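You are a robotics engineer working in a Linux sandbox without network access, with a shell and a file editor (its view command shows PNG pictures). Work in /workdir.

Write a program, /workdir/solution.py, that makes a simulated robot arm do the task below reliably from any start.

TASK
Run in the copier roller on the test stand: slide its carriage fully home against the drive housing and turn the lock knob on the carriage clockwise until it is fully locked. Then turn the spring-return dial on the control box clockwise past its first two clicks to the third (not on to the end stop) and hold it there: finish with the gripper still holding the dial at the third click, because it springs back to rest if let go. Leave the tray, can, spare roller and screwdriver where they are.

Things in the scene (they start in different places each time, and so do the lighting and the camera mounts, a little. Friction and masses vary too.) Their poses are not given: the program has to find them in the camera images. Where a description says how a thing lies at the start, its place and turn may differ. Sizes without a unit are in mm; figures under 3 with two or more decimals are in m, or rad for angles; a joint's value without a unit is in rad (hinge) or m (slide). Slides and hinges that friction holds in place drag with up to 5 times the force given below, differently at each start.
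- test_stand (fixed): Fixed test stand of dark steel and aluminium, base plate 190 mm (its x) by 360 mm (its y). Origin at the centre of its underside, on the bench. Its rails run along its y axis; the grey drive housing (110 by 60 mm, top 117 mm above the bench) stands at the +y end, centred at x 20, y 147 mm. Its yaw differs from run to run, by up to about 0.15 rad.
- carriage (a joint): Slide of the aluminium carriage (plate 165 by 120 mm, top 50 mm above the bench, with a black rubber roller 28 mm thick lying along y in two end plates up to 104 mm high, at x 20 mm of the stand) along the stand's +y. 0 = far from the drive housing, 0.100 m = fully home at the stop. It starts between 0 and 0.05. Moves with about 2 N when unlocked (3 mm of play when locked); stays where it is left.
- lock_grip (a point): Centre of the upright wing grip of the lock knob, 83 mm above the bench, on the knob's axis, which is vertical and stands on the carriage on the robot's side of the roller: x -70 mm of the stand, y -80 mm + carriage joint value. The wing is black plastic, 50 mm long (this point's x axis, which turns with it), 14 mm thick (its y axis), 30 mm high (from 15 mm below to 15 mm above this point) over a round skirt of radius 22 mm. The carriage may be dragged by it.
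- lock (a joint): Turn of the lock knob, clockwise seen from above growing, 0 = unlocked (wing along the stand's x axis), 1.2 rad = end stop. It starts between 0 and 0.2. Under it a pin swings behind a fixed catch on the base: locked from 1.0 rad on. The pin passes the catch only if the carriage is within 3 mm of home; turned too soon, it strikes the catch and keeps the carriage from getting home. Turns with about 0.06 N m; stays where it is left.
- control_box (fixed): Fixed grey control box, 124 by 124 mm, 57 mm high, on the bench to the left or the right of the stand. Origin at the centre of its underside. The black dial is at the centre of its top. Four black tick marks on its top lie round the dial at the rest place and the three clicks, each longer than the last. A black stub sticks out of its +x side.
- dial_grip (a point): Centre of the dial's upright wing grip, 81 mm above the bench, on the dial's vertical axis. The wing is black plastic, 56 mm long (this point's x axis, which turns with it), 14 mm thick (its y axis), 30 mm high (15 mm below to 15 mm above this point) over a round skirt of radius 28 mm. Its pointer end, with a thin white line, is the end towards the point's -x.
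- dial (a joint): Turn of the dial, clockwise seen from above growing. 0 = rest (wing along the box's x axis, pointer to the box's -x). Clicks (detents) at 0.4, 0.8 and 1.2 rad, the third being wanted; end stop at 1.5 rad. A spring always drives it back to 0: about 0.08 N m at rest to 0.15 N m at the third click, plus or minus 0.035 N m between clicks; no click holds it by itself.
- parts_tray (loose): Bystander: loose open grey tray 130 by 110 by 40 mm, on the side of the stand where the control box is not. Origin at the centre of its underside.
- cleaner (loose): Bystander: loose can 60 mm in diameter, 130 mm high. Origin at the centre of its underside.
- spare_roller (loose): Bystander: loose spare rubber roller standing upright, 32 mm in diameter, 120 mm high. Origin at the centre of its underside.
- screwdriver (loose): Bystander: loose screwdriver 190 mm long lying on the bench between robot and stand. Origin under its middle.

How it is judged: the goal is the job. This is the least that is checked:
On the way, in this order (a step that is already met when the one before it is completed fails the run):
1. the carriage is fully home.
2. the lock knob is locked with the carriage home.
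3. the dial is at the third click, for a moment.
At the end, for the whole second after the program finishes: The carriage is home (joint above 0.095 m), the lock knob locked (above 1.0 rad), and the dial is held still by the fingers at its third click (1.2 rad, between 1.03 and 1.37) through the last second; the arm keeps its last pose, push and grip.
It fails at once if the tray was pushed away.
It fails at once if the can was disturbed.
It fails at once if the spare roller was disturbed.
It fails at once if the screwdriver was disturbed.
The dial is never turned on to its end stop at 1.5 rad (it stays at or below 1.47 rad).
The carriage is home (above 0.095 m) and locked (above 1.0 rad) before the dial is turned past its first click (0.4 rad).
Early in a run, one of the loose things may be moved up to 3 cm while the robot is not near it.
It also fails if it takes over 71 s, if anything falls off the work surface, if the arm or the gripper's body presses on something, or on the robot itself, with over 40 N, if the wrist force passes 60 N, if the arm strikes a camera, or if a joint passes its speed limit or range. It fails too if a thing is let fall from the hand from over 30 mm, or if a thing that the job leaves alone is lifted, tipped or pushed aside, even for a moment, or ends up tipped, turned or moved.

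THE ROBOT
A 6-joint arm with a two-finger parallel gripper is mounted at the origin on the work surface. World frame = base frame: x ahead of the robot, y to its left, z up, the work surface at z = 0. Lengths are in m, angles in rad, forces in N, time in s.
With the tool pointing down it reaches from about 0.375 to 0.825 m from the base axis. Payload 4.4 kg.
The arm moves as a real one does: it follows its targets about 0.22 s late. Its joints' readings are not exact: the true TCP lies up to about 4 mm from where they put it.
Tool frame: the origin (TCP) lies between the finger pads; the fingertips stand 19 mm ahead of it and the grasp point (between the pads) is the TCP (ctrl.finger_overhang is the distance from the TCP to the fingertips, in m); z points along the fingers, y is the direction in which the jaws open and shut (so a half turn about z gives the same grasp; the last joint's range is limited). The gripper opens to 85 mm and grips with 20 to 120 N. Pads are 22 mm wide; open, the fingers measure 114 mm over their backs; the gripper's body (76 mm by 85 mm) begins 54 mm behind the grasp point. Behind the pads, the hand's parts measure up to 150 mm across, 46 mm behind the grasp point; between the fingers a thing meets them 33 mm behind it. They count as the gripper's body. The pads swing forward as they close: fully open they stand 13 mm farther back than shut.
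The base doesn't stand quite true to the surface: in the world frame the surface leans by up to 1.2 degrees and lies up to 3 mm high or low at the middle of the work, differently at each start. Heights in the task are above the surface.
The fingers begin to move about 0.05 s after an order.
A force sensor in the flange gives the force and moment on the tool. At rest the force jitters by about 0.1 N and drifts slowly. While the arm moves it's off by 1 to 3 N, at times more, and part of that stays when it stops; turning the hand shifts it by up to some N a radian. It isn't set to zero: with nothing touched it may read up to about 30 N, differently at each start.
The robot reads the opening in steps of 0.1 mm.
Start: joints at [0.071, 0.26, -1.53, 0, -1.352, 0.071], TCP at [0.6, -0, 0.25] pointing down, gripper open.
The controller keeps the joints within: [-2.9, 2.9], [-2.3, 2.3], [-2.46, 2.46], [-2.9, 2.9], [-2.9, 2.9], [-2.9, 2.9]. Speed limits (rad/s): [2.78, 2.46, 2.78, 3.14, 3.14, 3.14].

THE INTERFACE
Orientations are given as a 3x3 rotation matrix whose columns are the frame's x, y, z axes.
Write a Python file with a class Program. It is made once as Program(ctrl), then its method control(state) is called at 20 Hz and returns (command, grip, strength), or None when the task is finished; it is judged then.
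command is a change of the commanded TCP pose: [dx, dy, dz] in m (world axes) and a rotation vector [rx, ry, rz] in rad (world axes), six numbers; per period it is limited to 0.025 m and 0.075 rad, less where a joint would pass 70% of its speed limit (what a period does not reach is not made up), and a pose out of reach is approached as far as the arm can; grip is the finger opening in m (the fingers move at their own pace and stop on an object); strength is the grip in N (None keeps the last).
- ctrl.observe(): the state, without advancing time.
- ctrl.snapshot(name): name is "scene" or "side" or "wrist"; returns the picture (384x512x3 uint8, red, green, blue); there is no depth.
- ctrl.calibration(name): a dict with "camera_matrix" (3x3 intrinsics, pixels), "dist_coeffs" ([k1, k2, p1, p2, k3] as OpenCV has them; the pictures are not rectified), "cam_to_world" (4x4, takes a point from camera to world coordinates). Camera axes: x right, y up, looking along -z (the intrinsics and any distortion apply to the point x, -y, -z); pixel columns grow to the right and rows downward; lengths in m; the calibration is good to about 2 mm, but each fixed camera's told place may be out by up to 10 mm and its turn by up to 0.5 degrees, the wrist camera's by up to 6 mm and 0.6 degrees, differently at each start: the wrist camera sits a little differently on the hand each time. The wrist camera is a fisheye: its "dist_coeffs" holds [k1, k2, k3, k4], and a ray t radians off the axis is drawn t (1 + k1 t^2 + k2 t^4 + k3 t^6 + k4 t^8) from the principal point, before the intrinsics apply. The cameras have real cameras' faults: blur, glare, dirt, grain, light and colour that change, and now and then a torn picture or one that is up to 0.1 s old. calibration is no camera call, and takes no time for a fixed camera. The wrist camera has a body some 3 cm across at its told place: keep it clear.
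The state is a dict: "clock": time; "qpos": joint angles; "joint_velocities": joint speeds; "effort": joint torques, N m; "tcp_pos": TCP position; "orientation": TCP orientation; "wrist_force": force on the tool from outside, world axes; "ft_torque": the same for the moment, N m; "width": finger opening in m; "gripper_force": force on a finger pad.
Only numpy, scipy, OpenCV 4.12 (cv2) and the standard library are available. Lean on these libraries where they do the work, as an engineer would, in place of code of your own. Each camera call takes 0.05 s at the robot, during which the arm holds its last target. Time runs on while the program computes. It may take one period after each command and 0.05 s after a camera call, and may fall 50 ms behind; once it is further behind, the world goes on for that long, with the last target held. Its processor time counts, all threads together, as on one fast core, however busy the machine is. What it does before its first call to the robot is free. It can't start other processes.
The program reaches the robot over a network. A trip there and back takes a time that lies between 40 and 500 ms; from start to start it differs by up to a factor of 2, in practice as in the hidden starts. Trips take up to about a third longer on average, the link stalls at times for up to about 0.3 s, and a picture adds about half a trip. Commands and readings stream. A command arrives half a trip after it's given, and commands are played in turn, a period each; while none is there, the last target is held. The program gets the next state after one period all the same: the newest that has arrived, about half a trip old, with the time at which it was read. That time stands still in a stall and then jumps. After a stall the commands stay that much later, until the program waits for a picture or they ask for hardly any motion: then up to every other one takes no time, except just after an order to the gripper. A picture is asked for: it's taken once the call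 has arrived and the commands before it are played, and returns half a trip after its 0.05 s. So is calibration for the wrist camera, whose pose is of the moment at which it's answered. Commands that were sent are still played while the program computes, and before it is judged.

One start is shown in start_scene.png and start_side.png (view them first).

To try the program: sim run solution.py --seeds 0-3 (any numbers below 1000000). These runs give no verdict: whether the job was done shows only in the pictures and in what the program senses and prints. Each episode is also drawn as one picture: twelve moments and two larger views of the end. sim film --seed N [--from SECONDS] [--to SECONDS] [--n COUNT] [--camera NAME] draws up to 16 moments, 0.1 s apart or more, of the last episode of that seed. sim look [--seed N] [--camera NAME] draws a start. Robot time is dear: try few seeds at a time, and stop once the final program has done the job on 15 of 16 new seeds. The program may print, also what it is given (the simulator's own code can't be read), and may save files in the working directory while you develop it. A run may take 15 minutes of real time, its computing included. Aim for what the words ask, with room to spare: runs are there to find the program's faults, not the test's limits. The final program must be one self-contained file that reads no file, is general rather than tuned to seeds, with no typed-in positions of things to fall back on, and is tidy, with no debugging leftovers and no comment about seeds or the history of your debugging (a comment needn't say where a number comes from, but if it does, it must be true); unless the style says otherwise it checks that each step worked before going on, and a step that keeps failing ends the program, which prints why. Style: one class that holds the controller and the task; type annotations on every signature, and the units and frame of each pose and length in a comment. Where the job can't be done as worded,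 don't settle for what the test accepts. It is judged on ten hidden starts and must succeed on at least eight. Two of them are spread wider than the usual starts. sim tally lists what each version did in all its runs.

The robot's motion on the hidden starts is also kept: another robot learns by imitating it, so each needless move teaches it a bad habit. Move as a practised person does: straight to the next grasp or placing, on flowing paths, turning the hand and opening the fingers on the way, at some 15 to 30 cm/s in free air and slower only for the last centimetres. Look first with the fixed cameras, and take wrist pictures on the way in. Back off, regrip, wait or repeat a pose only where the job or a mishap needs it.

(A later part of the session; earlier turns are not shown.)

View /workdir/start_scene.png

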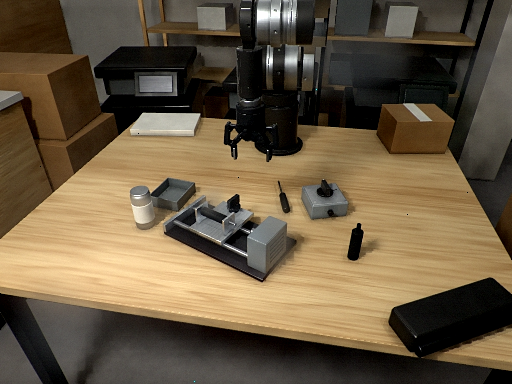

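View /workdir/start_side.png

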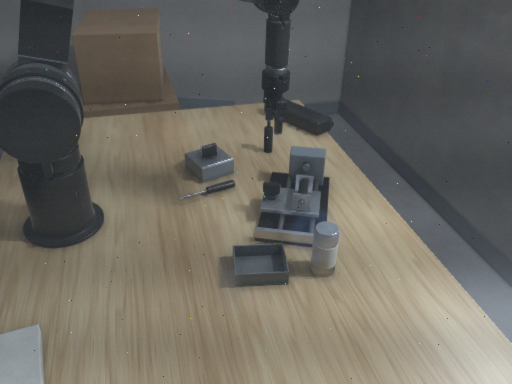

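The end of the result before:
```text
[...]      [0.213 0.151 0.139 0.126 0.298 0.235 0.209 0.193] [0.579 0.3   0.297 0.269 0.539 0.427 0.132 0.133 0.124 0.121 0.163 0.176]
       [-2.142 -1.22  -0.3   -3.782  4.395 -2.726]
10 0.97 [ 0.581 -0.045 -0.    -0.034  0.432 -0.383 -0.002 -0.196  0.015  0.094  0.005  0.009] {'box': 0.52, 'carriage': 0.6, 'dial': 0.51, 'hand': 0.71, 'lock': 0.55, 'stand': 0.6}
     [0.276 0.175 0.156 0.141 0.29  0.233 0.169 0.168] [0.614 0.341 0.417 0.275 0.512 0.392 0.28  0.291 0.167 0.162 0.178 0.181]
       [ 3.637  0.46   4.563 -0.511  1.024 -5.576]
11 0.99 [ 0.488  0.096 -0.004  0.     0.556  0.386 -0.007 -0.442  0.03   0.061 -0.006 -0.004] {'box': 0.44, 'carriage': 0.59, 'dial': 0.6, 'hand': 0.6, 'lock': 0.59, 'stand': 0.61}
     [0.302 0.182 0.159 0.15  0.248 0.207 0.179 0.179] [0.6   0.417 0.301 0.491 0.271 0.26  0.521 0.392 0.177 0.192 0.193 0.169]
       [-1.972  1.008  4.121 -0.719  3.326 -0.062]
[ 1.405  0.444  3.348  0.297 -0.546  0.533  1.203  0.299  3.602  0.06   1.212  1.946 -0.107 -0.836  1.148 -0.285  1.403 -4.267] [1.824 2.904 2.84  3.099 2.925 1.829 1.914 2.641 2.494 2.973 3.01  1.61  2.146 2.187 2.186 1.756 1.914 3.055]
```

```bash
cd /workdir; sed -i 's/-33, 3.5)/-33, 4)/' dev/vision.py; cat > dev/motion.py <<'E'


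def best_fit(guesses: list[Array], covariance: Array, subjects: list[tuple[View, str]],
             reach: int) -> tuple[Array, Array, dict[str, float]]:
    """As fit_scene, for the first guess that fits beyond doubt, or else for the best one."""
    fits = []
    for guess in guesses:
        fits.append(fit_scene(guess, covariance, subjects, reach))
        if min(fits[-1][2].values(), default=0) > SURE_FIT:
            break
    return max(fits, key=lambda fit: sum(fit[2].values()))

# ----------------------------------------------------------------------------------------- task

SURE_FIT=0.48
PERIOD = 0.05
class Program:
    def __init__(self, ctrl):
        self.ctrl=ctrl; self.steps=self.run(); self.opening=0.085; self.tag=''
    def control(self,state):
        self.state=state
        return next(self.steps,None)
    def hand(self):
        s=self.state=self.ctrl.observe()
        H=np.eye(4);H[:3,:3]=s['orientation'];H[:3,3]=s['tcp_pos'];return H
    def command(self,target):
        R=Rotation.from_rotvec(np.r_[target[4:],0])*Rotation.from_euler('xz',[np.pi,target[3]])
        c=np.r_[target[:3]-self.target[:3],(R*self.R.inv()).as_rotvec()]
        self.R=R;self.target=np.array(target)
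        return c,self.opening,50
    def move(self,pts,T):
        curve=BPoly(np.array([self.target,*pts])[:,None],[0,1]);n=int(np.ceil(T/PERIOD))
        for t in np.arange(1,n+1)/n: yield self.command(curve(t*t*(3-2*t)))
    def wait(self,T):
        for _ in range(round(T/PERIOD)): yield self.command(self.target)
    def above(self,b,h):
        P=body_poses(self.scene)[b]
        return np.r_[transform(P,np.array([0,0,h])),np.arctan2(P[1,0],P[0,0]),self.scene[LEAN]]
    def look(self,bodies):
        im=self.ctrl.snapshot('wrist');H=self.hand();v=make_view('wrist',im,self.cal,H@self.mount,H)
        C=self.C.copy();C[[0,1,2,4,5,6],[0,1,2,4,5,6]]+=.003**2
        x0=self.scene
        self.scene,self.C,q=fit_scene(self.scene,C,[(v,b) for b in bodies],8)
        print('look',((self.scene-x0)[np.r_[:12,24:30]]*1e3).round(1),{k:round(float(q[k]),2) for k in q},(H[:3,3]-self.target[:3])*1e3)
    def run(self):
        vs=[]
        for n in MOUNT:
            im=self.ctrl.snapshot(n);cal=self.ctrl.calibration(n);H=self.hand();vs.append(make_view(n,im,cal,cal['cam_to_world'],H))
        self.cal=cal;self.mount=np.linalg.inv(H)@cal['cam_to_world']
        x,C,q=best_fit(stand_guesses(vs),np.diag(FIRST_SIGMA**2),[(v,b) for v in vs for b in('stand','carriage','lock')]+[(vs[2],'hand')],10)
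        self.scene,self.C,q=best_fit(box_guesses(vs,x),C,[(v,b) for v in vs for b in('box','dial')],4)
        print(self.scene[:12].round(3))
        self.target=np.r_[H[:3,3],0,0,0];self.R=Rotation.from_matrix(H[:3,:3])
        self.tag='go';yield from self.move([self.above('lock',.15)],1.1);yield from self.wait(.3)
        self.look(['stand','carriage','lock','hand'])
        self.opening=.04
        self.tag='down';yield from self.move([self.above('lock',.093)],.7);yield from self.wait(.3)
        self.tag='close';self.opening=0;yield from self.wait(1)
        self.scene[SLIDE]=.097
        self.tag='slide';yield from self.move([self.above('lock',.093)],1.2)
        self.scene[SLIDE]=.102
        self.tag='creep';yield from self.move([self.above('lock',.093)],1);yield from self.wait(.5)
        self.scene[SLIDE]=.100;self.scene[LOCK]=1.13
        self.tag='turn';yield from self.move([self.above('lock',.093)],1.6)
        self.scene[LOCK]=1.24
        self.tag='tcreep';yield from self.move([self.above('lock',.093)],1);yield from self.wait(.5)
        self.tag='open';self.opening=.04;yield from self.wait(.6)
        self.tag='go';yield from self.move([self.above('lock',.26),self.above('dial',.22),self.above('dial',.15)],2.4);yield from self.wait(.3)
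        self.look(['box','dial'])
        self.tag='down';yield from self.move([self.above('dial',.091)],.7);yield from self.wait(.3)
        self.tag='close';self.opening=0;yield from self.wait(.8)
        self.tag='turn';yield from self.move([self.target-[0,0,0,1.2,0,0]],1.8);yield from self.wait(.6)
E
cat > dev/wrap.py <<'E'

import pickle as _p, time as _t
np.set_printoptions(precision=3,suppress=True,linewidth=200)
_Base=Program;_mv=make_view;_fs=fit_scene;_L=dict(log=[],views=[],fits=[])
def make_view(*a):
    _L['views'].append(a);return _mv(*a)
def fit_scene(*a):
    r=_fs(*a);_L['fits'].append((len(_L['views']),a[0].copy(),r[0].copy(),r[2]));return r
class Program(_Base):
    def control(self,state):
        r=super().control(state);g=self.steps;n=[]
        while g is not None and hasattr(g,'gi_code'): n.append(g.gi_code.co_name);g=g.gi_yieldfrom
        _L['log'].append((getattr(self,'tag','/'.join(n[1:])),state,np.array(self.target),self.opening))
        if r is None or len(_L['log'])%40==0:
            if not hasattr(self,'_f'): self._f='data/run_%d.pkl'%_t.time_ns();print('FILE',self._f)
            _p.dump(_L,open(self._f,'wb'))
        return r
E
cat > dev/go.sh <<'E'
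cd /workdir; cat solution.py dev/wrap.py > dev/logged.py
sim run dev/logged.py --seeds $1 > log.txt; awk '/^seed [0-9]+:/{s=$2;sub(":","",s)} /FILE/{print "mv",$2,"data/r" s ".pkl"}' log.txt | sh; grep -v -e FILE -e printed: log.txt | sed 's/peaks (.*): /peaks /'
E
cat > dev/l.py <<'E'
import pickle,sys,numpy as np
L=pickle.load(open(f'/workdir/data/r{sys.argv[1]}.pkl','rb'))['log'];f0=L[0][1]['wrist_force'];m0=L[0][1]['ft_torque']
F=lambda v,p:' '.join(f'%.{p}f'%e for e in v)
for tag,s,t,o in L[::int(sys.argv[2])]:
    R=s['orientation'];y=np.arctan2(R[1,0],R[0,0])
    print('%.2f'%s['clock'],tag,'e',F((t[:3]-s['tcp_pos'])*1e3,1),'y',F([t[3],y],3),'F',F(s['wrist_force']-f0,1),'M',F(s['ft_torque']-m0,2),'w',F([s['width']*1e3,s['gripper_force']],1))
E
cat dev/vision.py dev/motion.py > solution.py; sh dev/go.sh 0-1; python3 dev/l.py 0 2
```

```text
seed 0: stopped at 17.56 s: the force at the wrist passed 60 N (17.56 s, 0.52 s of it while the program computed)
  peaks {'wrist_N': 60.01, 'joint_speed': 0.46}
    [ 0.618  0.082  0.003  0.355  0.551 -0.292 -0.003  0.084  0.019  0.187  0.011  0.004]
    look [ 0.8 -0.9  0.8  0.5  0.  -0.1  0.3 -0.1  0.   3.5  0.8 -0.1 -0.   0.1  0.3 -0.1 -0.3 -0.3] {'lock': 0.69, 'carriage': 0.55, 'hand': 0.62, 'stand': 0.56} [ 0.554 -0.     0.627]
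    look [ 0.   0.   0.  -0.2 -1.6 -1.6 -3.3  2.2  0.  -0.   0.2  0.1  0.   0.   0.  -0.1  0.2 -0.2] {'box': 0.52, 'dial': 0.53} [1.255 0.14  2.284]
seed 1: stopped at 17.27 s: the force at the wrist passed 60 N (17.27 s, 0.46 s of it while the program computed)
  peaks {'wrist_N': 60.41, 'joint_speed': 0.52}
    [ 0.511  0.147 -0.001  0.386  0.564 -0.33  -0.004  0.087  0.036  0.134  0.005  0.013]
    look [ 1.3 -1.3  0.3  1.5  0.2  0.3  0.3  0.2  0.1 -4.4 -1.3 -0.8  0.2 -0.2  0.4  0.8  1.2 -0. ] {'hand': 0.57, 'lock': 0.54, 'carriage': 0.59, 'stand': 0.57} [ 2.062 -0.711  1.967]
    look [ 0.   0.   0.  -0.  -0.2  0.5 -1.1  0.2  0.  -0.   0.2  0.   0.  -0.   0.   0.   0.1  0. ] {'box': 0.54, 'dial': 0.67} [0.554 0.401 2.023]
seed 0 drawn, picture: /workdir/pics/film_14_0.png
seed 1 drawn, picture: /workdir/pics/film_14_1.png
2 run
0.00 go e -0.2 -0.0 -0.6 y 0.001 -0.000 F 0.0 0.0 0.0 M 0.00 0.00 0.00 w 85.4 0.0
1.62 go e -1.3 -0.1 -4.9 y 0.009 -0.000 F 0.1 -0.2 -0.0 M -0.01 0.00 0.00 w 85.4 0.0
1.72 go e -3.4 -0.2 -12.8 y 0.022 -0.000 F 0.3 0.1 -0.0 M -0.00 -0.00 0.01 w 85.3 0.0
1.78 go e -6.2 -0.4 -23.3 y 0.040 -0.000 F -0.2 -0.0 -0.2 M -0.00 -0.01 -0.00 w 85.0 0.0
1.91 go e -9.4 -0.6 -35.5 y 0.061 0.001 F 0.1 -0.2 0.1 M -0.02 0.01 -0.00 w 85.0 0.0
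2.02 go e -13.8 -0.8 -45.8 y 0.084 0.010 F -0.5 0.6 0.4 M 0.01 0.00 0.02 w 85.0 0.0
2.08 go e -16.0 -1.0 -54.3 y 0.107 0.018 F -0.4 0.1 0.4 M 0.02 0.02 0.00 w 85.0 0.0
2.20 go e -15.1 -0.9 -54.9 y 0.128 0.037 F -1.4 0.7 0.1 M 0.03 0.02 0.00 w 85.0 0.0
2.30 go e -14.1 -1.1 -54.8 y 0.146 0.054 F -0.9 1.1 0.2 M 0.01 0.04 -0.01 w 85.0 0.0
2.40 go e -14.1 -1.7 -53.1 y 0.159 0.073 F -0.6 0.6 -0.4 M 0.02 0.01 -0.01 w 85.0 0.0
2.47 go e -13.8 -1.5 -50.7 y 0.167 0.086 F -0.5 0.6 0.3 M 0.01 0.00 -0.01 w 85.0 0.0
2.60 go e -9.9 -0.7 -36.6 y 0.168 0.113 F -1.1 -0.2 -0.3 M -0.03 0.01 -0.01 w 85.0 0.0
2.71 go e -6.1 -0.3 -23.7 y 0.168 0.133 F -1.0 0.6 -0.7 M -0.03 0.02 -0.01 w 85.0 0.0
2.77 go e -4.2 -0.2 -17.0 y 0.168 0.142 F -0.7 1.4 -0.8 M -0.00 0.01 -0.01 w 85.0 0.0
2.92 down e -0.6 0.1 -5.1 y 0.168 0.159 F -0.7 0.7 -0.5 M 0.02 0.01 -0.01 w 85.0 0.0
3.27 down e -0.5 -0.1 -7.1 y 0.168 0.168 F -0.9 0.2 0.1 M -0.03 -0.01 -0.02 w 85.0 0.0
3.38 down e -0.1 -0.1 -16.5 y 0.167 0.168 F -1.1 0.0 -0.2 M -0.01 -0.00 -0.02 w 84.4 0.0
3.47 down e 0.1 -0.2 -28.1 y 0.166 0.168 F -1.8 0.4 0.1 M -0.02 0.02 -0.01 w 73.9 0.0
3.57 down e -0.3 -0.3 -39.4 y 0.166 0.168 F -1.9 0.1 0.2 M -0.01 0.05 -0.00 w 59.9 0.0
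3.67 down e -1.4 -0.4 -47.2 y 0.165 0.168 F -1.7 0.3 0.5 M -0.00 0.03 -0.01 w 44.8 0.0
3.78 down e -1.7 -0.5 -44.6 y 0.165 0.168 F -1.2 -0.1 1.1 M -0.01 0.02 -0.01 w 40.0 0.0
3.87 down e -1.0 -0.5 -35.5 y 0.165 0.167 F -1.2 0.7 -0.2 M 0.00 0.03 -0.01 w 40.0 0.0
3.98 down e 0.5 -0.0 -19.8 y 0.165 0.166 F -1.8 0.7 0.7 M 0.02 0.01 -0.01 w 40.0 0.0
4.08 down e 1.4 0.3 -9.3 y 0.165 0.165 F -1.1 0.0 0.0 M -0.01 0.01 -0.01 w 40.0 0.0
4.17 close e 1.7 0.3 -2.2 y 0.165 0.165 F -1.4 0.4 -0.5 M -0.01 0.02 -0.02 w 40.0 0.0
4.27 close e 1.2 0.3 -0.2 y 0.165 0.165 F -0.8 -0.1 -0.3 M -0.04 -0.02 -0.02 w 40.0 0.0
4.38 close e 0.2 0.2 -0.2 y 0.165 0.165 F -1.7 0.2 -0.7 M -0.03 0.01 -0.01 w 40.0 0.0
4.47 close e -0.2 0.2 -0.2 y 0.165 0.165 F -1.4 0.4 -0.7 M -0.02 0.01 -0.01 w 34.1 0.0
4.58 close e -0.3 0.2 -0.2 y 0.165 0.165 F -1.6 0.1 -0.5 M -0.02 0.01 -0.01 w 19.3 0.0
4.68 close e -0.4 0.2 -0.3 y 0.165 0.165 F -5.4 -3.8 14.0 M -0.66 0.71 -0.20 w 13.1 52.8
4.74 close e -0.4 0.2 -0.3 y 0.165 0.165 F -5.4 -3.7 13.5 M -0.70 0.71 -0.21 w 13.1 52.8
4.87 close e -0.4 0.2 -0.3 y 0.165 0.165 F -5.3 -3.7 13.7 M -0.69 0.71 -0.21 w 13.1 52.8
4.98 close e -0.4 0.2 -0.3 y 0.165 0.165 F -5.2 -3.6 13.4 M -0.69 0.70 -0.20 w 13.1 52.8
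5.08 close e -0.4 0.2 -0.3 y 0.165 0.165 F -5.2 -3.8 13.5 M -0.68 0.70 -0.19 w 13.1 52.8
5.17 slide e -0.5 0.6 -0.3 y 0.165 0.165 F -5.4 -4.0 13.6 M -0.68 0.71 -0.21 w 13.1 52.8
5.24 slide e -1.5 3.4 -0.2 y 0.165 0.165 F -5.3 -3.7 13.6 M -0.68 0.71 -0.21 w 13.1 52.8
5.38 slide e -3.4 8.5 -0.2 y 0.165 0.165 F -5.1 -3.7 13.7 M -0.68 0.70 -0.22 w 13.1 52.8
5.47 slide e -6.0 15.3 -0.1 y 0.165 0.165 F -5.3 -3.7 13.6 M -0.69 0.71 -0.20 w 13.1 52.8
5.58 slide e -9.0 23.5 0.0 y 0.165 0.165 F -4.9 -3.6 13.8 M -0.67 0.67 -0.21 w 13.1 52.8
5.67 slide e -12.2 32.3 0.3 y 0.165 0.163 F 0.1 -6.0 27.8 M -1.03 -0.24 -0.09 w 13.1 54.9
5.78 slide e -14.5 38.6 0.3 y 0.165 0.161 F 1.6 -5.1 23.0 M -0.85 -0.48 0.06 w 13.1 54.1
5.88 slide e -15.8 42.2 0.4 y 0.165 0.160 F 2.2 -5.2 22.0 M -0.86 -0.53 0.09 w 13.1 54.2
5.97 slide e -16.3 43.6 0.4 y 0.165 0.160 F 2.2 -4.8 20.4 M -0.84 -0.54 0.05 w 13.1 53.9
6.08 slide e -15.2 40.7 0.4 y 0.165 0.161 F 1.7 -3.7 16.8 M -0.82 -0.55 0.00 w 13.1 53.6
6.17 slide e -14.4 38.4 0.3 y 0.165 0.161 F 2.1 -4.4 16.7 M -0.78 -0.61 -0.03 w 13.1 53.3
6.25 slide e -12.8 34.3 0.3 y 0.165 0.161 F 1.6 -4.1 14.9 M -0.78 -0.59 -0.04 w 13.1 53.1
6.37 creep e -9.5 25.3 0.2 y 0.165 0.161 F 1.8 -4.7 15.8 M -0.81 -0.53 -0.05 w 13.1 53.2
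6.47 creep e -6.8 18.1 0.1 y 0.165 0.162 F 0.8 -4.4 15.3 M -0.77 -0.48 -0.06 w 13.1 53.1
6.58 creep e -4.5 11.9 0.0 y 0.165 0.162 F 1.6 -3.6 13.8 M -0.70 -0.57 -0.09 w 13.1 52.9
6.68 creep e -3.0 8.0 -0.0 y 0.165 0.162 F 2.4 -3.1 12.8 M -0.66 -0.61 -0.11 w 13.1 52.8
6.77 creep e -2.6 6.9 -0.0 y 0.165 0.163 F 1.6 -3.7 13.0 M -0.67 -0.59 -0.10 w 13.1 52.8
6.88 creep e -2.5 6.6 -0.0 y 0.165 0.162 F 1.0 -3.5 15.5 M -0.70 -0.48 -0.04 w 13.1 53.0
6.98 creep e -2.5 6.7 0.0 y 0.165 0.162 F 0.2 -4.0 17.8 M -0.77 -0.33 -0.02 w 13.1 53.3
7.08 creep e -2.6 6.7 0.0 y 0.165 0.162 F 0.8 -4.1 17.4 M -0.76 -0.40 -0.02 w 13.1 53.3
7.17 creep e -2.5 6.6 0.0 y 0.165 0.162 F 1.5 -3.4 16.8 M -0.68 -0.56 -0.00 w 13.1 53.3
7.27 creep e -2.3 6.2 -0.0 y 0.165 0.162 F 2.6 -3.0 15.6 M -0.64 -0.72 -0.02 w 13.1 53.3
7.38 creep e -2.1 5.5 -0.0 y 0.165 0.162 F 3.6 -3.5 15.1 M -0.62 -0.82 -0.01 w 13.1 53.2
7.47 creep e -1.8 4.9 -0.0 y 0.165 0.162 F 4.3 -3.6 14.3 M -0.59 -0.94 -0.03 w 13.1 53.2
7.53 creep e -1.7 4.6 -0.0 y 0.165 0.162 F 4.7 -3.0 14.4 M -0.56 -0.99 -0.06 w 13.1 53.2
7.67 creep e -1.6 4.1 -0.0 y 0.165 0.162 F 2.1 -3.6 18.0 M -0.71 -0.50 -0.03 w 13.1 53.3
7.77 creep e -1.5 3.9 -0.0 y 0.165 0.162 F 2.7 -3.4 15.2 M -0.69 -0.58 -0.05 w 13.1 53.2
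7.87 turn e -1.5 3.9 -0.0 y 0.162 0.162 F 2.8 -3.4 16.2 M -0.66 -0.60 -0.04 w 13.1 53.3
7.98 turn e -1.4 3.8 -0.0 y 0.142 0.162 F 2.8 -3.5 16.1 M -0.70 -0.56 -0.02 w 13.1 53.3
8.08 turn e -1.4 3.7 -0.0 y 0.103 0.162 F 2.8 -3.5 16.3 M -0.69 -0.56 -0.04 w 13.1 53.3
8.17 turn e -1.4 3.6 -0.0 y 0.050 0.162 F 2.6 -3.5 16.4 M -0.69 -0.57 -0.02 w 13.1 53.2
8.28 turn e -1.3 3.5 -0.0 y -0.016 0.157 F 2.2 -3.6 16.7 M -0.69 -0.56 0.19 w 13.1 53.3
8.38 turn e -1.3 3.3 -0.0 y -0.092 0.142 F 1.7 -4.3 16.5 M -0.68 -0.55 0.21 w 13.1 53.3
8.45 turn e -1.2 3.2 -0.0 y -0.174 0.121 F 1.8 -3.4 17.1 M -0.63 -0.55 0.21 w 13.1 53.2
8.52 turn e -1.1 3.0 -0.0 y -0.261 0.096 F 2.0 -3.6 16.6 M -0.61 -0.54 0.20 w 13.1 53.2
8.65 turn e -1.1 2.8 -0.0 y -0.349 0.027 F 2.4 -3.8 16.7 M -0.50 -0.55 0.21 w 13.1 53.3
8.78 turn e -1.0 2.6 -0.0 y -0.435 -0.055 F 4.1 -2.8 16.5 M -0.39 -0.58 0.22 w 13.1 53.3
8.85 turn e -1.0 2.5 -0.0 y -0.518 -0.107 F 3.2 -2.1 16.4 M -0.31 -0.58 0.24 w 13.1 53.2
8.97 turn e -0.9 2.3 -0.0 y -0.593 -0.197 F 3.8 -3.1 17.0 M -0.21 -0.61 0.22 w 13.1 53.2
9.07 turn e -0.9 2.2 -0.1 y -0.659 -0.287 F 4.7 -2.4 16.6 M -0.11 -0.66 0.23 w 13.1 53.2
9.15 turn e -0.8 2.1 -0.1 y -0.713 -0.351 F 5.8 -1.1 16.6 M 0.00 -0.71 0.25 w 13.1 53.2
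9.28 turn e -0.8 2.0 -0.1 y -0.751 -0.461 F 6.6 -1.7 16.5 M 0.11 -0.78 0.25 w 13.1 53.2
9.38 turn e -0.8 1.9 -0.1 y -0.772 -0.539 F 7.0 -1.3 15.6 M 0.19 -0.83 0.26 w 13.1 53.2
9.45 tcreep e -0.8 1.9 -0.1 y -0.775 -0.587 F 7.4 -1.4 16.3 M 0.24 -0.87 0.26 w 13.1 53.1
9.57 tcreep e -0.8 1.9 -0.1 y -0.781 -0.665 F 7.6 -1.2 16.0 M 0.32 -0.93 0.27 w 13.1 53.1
9.68 tcreep e -0.8 1.9 -0.1 y -0.792 -0.712 F 8.3 -2.5 16.3 M 0.33 -1.01 0.27 w 13.1 53.1
9.78 tcreep e -0.8 1.9 -0.1 y -0.805 -0.746 F 8.5 -2.0 15.6 M 0.35 -1.02 0.26 w 13.1 53.1
9.88 tcreep e -0.8 1.9 -0.1 y -0.821 -0.762 F 8.9 -1.5 16.1 M 0.38 -1.06 0.26 w 13.1 53.1
9.97 tcreep e -0.8 1.9 -0.1 y -0.838 -0.773 F 8.4 -2.2 16.3 M 0.36 -1.06 0.26 w 13.1 53.1
10.07 tcreep e -0.8 1.9 -0.1 y -0.853 -0.783 F 8.9 -1.5 15.7 M 0.40 -1.07 0.28 w 13.1 53.1
10.18 tcreep e -0.8 1.9 -0.1 y -0.867 -0.797 F 9.6 -1.5 15.6 M 0.40 -1.09 0.27 w 13.1 53.1
10.28 tcreep e -0.8 1.9 -0.1 y -0.878 -0.812 F 9.6 -2.1 15.4 M 0.40 -1.10 0.27 w 13.1 53.1
10.38 tcreep e -0.8 1.9 -0.1 y -0.884 -0.827 F 9.1 -1.6 15.6 M 0.43 -1.11 0.27 w 13.1 53.1
10.48 tcreep e -0.8 1.9 -0.1 y -0.884 -0.843 F 9.7 -0.9 15.4 M 0.47 -1.12 0.29 w 13.1 53.1
10.53 tcreep e -0.8 1.9 -0.1 y -0.884 -0.849 F 9.2 -1.5 15.4 M 0.43 -1.08 0.47 w 13.1 53.2
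10.67 tcreep e -0.8 1.9 -0.1 y -0.884 -0.865 F 9.9 -2.2 16.2 M 0.36 -1.09 0.89 w 13.1 53.8
10.78 tcreep e -0.8 1.9 -0.1 y -0.884 -0.874 F 8.9 -2.3 16.5 M 0.32 -1.05 1.10 w 13.1 55.0
10.88 tcreep e -0.8 1.9 -0.1 y -0.884 -0.878 F 8.8 -2.0 17.0 M 0.30 -1.03 1.18 w 13.1 55.9
10.95 open e -0.8 1.9 -0.1 y -0.884 -0.880 F 9.0 -2.1 16.4 M 0.30 -1.02 1.20 w 13.1 56.2
11.04 open e -0.8 1.9 -0.1 y -0.884 -0.881 F 8.9 -2.1 16.4 M 0.29 -1.01 1.22 w 13.1 56.4
11.17 open e -0.8 1.9 -0.1 y -0.884 -0.881 F 8.7 -2.2 16.2 M 0.29 -1.01 1.24 w 13.1 56.6
11.25 open e -0.6 1.9 0.1 y -0.884 -0.883 F 3.1 -3.5 -0.2 M -0.05 0.06 0.07 w 15.5 0.0
11.37 open e -0.6 1.9 0.1 y -0.884 -0.886 F 3.0 -3.2 -0.4 M -0.01 0.04 0.07 w 32.6 0.0
11.48 open e -0.6 1.9 0.1 y -0.884 -0.887 F 3.3 -3.2 -0.8 M -0.02 0.03 0.06 w 40.0 0.0
11.55 go e -0.6 1.8 0.7 y -0.884 -0.887 F 3.6 -3.0 -0.6 M -0.01 0.01 0.07 w 40.0 0.0
11.68 go e -0.5 0.7 5.6 y -0.884 -0.886 F 3.7 -3.6 -0.3 M -0.01 0.01 0.08 w 40.0 0.0
11.76 go e -0.4 -0.9 14.7 y -0.882 -0.885 F 4.0 -3.5 -0.1 M -0.01 -0.00 0.06 w 40.0 0.0
11.88 go e -0.2 -3.9 26.8 y -0.875 -0.885 F 4.4 -3.4 -0.7 M -0.02 -0.00 0.05 w 40.0 0.0
11.98 go e -0.2 -9.5 40.7 y -0.861 -0.885 F 4.5 -3.5 -0.8 M -0.02 -0.01 0.07 w 40.0 0.0
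12.06 go e 0.2 -18.7 54.3 y -0.837 -0.885 F 4.7 -2.6 -1.3 M 0.00 -0.02 0.07 w 40.0 0.0
12.17 go e 3.7 -31.9 64.2 y -0.801 -0.884 F 3.8 -3.0 -2.0 M -0.00 0.01 0.08 w 40.0 0.0
12.28 go e 6.3 -49.9 67.0 y -0.752 -0.873 F 3.7 -2.7 -1.5 M 0.01 0.01 0.06 w 40.0 0.0
12.38 go e 4.6 -70.6 64.7 y -0.690 -0.861 F 3.4 -2.2 -1.1 M 0.04 0.01 0.07 w 40.0 0.0
12.45 go e 2.4 -93.5 60.9 y -0.617 -0.848 F 2.8 -2.2 0.1 M 0.02 0.00 0.07 w 40.0 0.0
12.57 go e 0.9 -111.4 47.2 y -0.534 -0.814 F 4.0 -0.8 -0.2 M 0.05 -0.00 0.08 w 40.0 0.0
12.68 go e 1.1 -128.0 35.2 y -0.445 -0.768 F 3.0 -2.3 -0.4 M 0.03 0.04 0.07 w 40.0 0.0
12.78 go e 1.1 -143.8 23.8 y -0.355 -0.718 F 3.7 -0.9 -1.0 M 0.06 -0.01 0.06 w 40.0 0.0
12.85 go e 1.0 -159.2 13.0 y -0.266 -0.670 F 2.5 -0.9 0.3 M 0.05 0.02 0.07 w 40.0 0.0
12.97 go e 0.3 -155.3 -2.5 y -0.183 -0.578 F 4.1 -1.5 -0.2 M 0.02 -0.01 0.05 w 40.0 0.0
13.07 go e -0.5 -151.5 -16.5 y -0.110 -0.496 F 3.3 -0.1 0.1 M 0.02 0.01 0.06 w 40.0 0.0
13.18 go e -1.5 -141.5 -28.9 y -0.048 -0.410 F 2.4 0.0 0.9 M 0.03 0.02 0.04 w 40.0 0.0
13.28 go e -2.1 -126.4 -37.4 y 0.001 -0.324 F 1.2 0.0 -0.7 M -0.03 0.03 0.03 w 40.0 0.0
13.38 go e -1.9 -105.1 -41.7 y 0.037 -0.234 F 1.4 -0.4 -0.5 M -0.02 0.03 0.02 w 40.0 0.0
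13.48 go e -0.5 -85.0 -43.3 y 0.061 -0.159 F -0.4 0.6 0.1 M -0.02 0.04 0.02 w 40.0 0.0
13.58 go e 0.8 -64.9 -42.8 y 0.075 -0.092 F 0.5 -0.2 -0.2 M -0.04 0.00 -0.00 w 40.0 0.0
13.64 go e 0.6 -54.3 -43.7 y 0.082 -0.059 F -0.8 -0.0 -0.5 M -0.04 0.02 0.02 w 40.0 0.0
13.75 go e 0.5 -35.3 -38.8 y 0.084 -0.007 F -0.0 0.6 0.0 M -0.03 -0.00 -0.01 w 40.0 0.0
13.88 go e 0.4 -18.5 -30.1 y 0.084 0.037 F -1.0 0.3 -0.1 M -0.01 0.01 -0.01 w 40.0 0.0
13.96 go e 0.4 -12.3 -24.8 y 0.084 0.053 F -2.0 0.4 1.0 M -0.02 0.03 0.00 w 40.0 0.0
14.08 go e -0.5 -5.8 -16.2 y 0.084 0.071 F -0.9 0.4 1.1 M -0.02 0.01 -0.01 w 40.0 0.0
14.17 go e -0.7 -3.5 -10.7 y 0.084 0.077 F -0.7 0.4 0.9 M -0.01 0.02 -0.01 w 40.0 0.0
14.28 down e -0.8 -1.7 -6.4 y 0.084 0.082 F -1.0 0.1 -0.3 M -0.01 0.03 0.00 w 40.0 0.0
14.67 down e -1.5 0.0 -9.6 y 0.084 0.084 F -0.8 0.1 -0.1 M -0.01 0.01 0.01 w 40.0 0.0
14.78 down e -1.9 0.0 -20.4 y 0.085 0.084 F -0.8 0.2 -0.4 M -0.02 0.00 -0.01 w 40.0 0.0
14.87 down e -2.3 -0.0 -33.3 y 0.085 0.084 F -1.1 0.2 -0.2 M -0.03 0.03 0.00 w 40.0 0.0
14.97 down e -3.6 0.3 -45.0 y 0.086 0.084 F -1.3 0.4 0.3 M -0.02 0.04 0.00 w 40.0 0.0
15.07 down e -4.9 0.7 -52.1 y 0.086 0.085 F -1.1 0.0 1.3 M -0.02 0.02 0.00 w 40.0 0.0
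15.16 down e -4.5 0.6 -52.0 y 0.086 0.085 F -1.3 -0.1 0.2 M -0.04 0.01 -0.01 w 40.0 0.0
15.25 down e -3.0 0.2 -42.2 y 0.086 0.085 F -0.6 0.5 0.1 M -0.01 0.01 -0.01 w 40.0 0.0
15.34 down e -1.3 -0.2 -29.7 y 0.086 0.086 F -1.2 0.0 -1.1 M -0.01 0.00 -0.02 w 40.0 0.0
15.47 down e 0.2 -0.5 -13.8 y 0.086 0.086 F -1.4 0.4 -0.4 M -0.01 0.03 0.00 w 40.0 0.0
15.55 close e 0.9 -0.5 -5.9 y 0.086 0.086 F -1.1 -0.5 -1.0 M -0.03 0.00 -0.00 w 40.0 0.0
15.66 close e 1.1 -0.5 -0.8 y 0.086 0.086 F 0.3 0.5 -1.1 M -0.01 -0.04 -0.02 w 40.0 0.0
15.77 close e 0.3 -0.1 -0.3 y 0.086 0.087 F -0.4 0.6 -0.0 M -0.01 -0.01 -0.01 w 40.0 0.0
15.87 close e -0.1 0.1 -0.3 y 0.086 0.087 F -1.2 0.9 -0.2 M 0.00 0.03 -0.01 w 26.7 0.0
15.97 close e -0.3 0.2 -0.3 y 0.086 0.087 F -3.9 2.0 7.6 M 0.17 0.54 0.15 w 13.3 51.6
```

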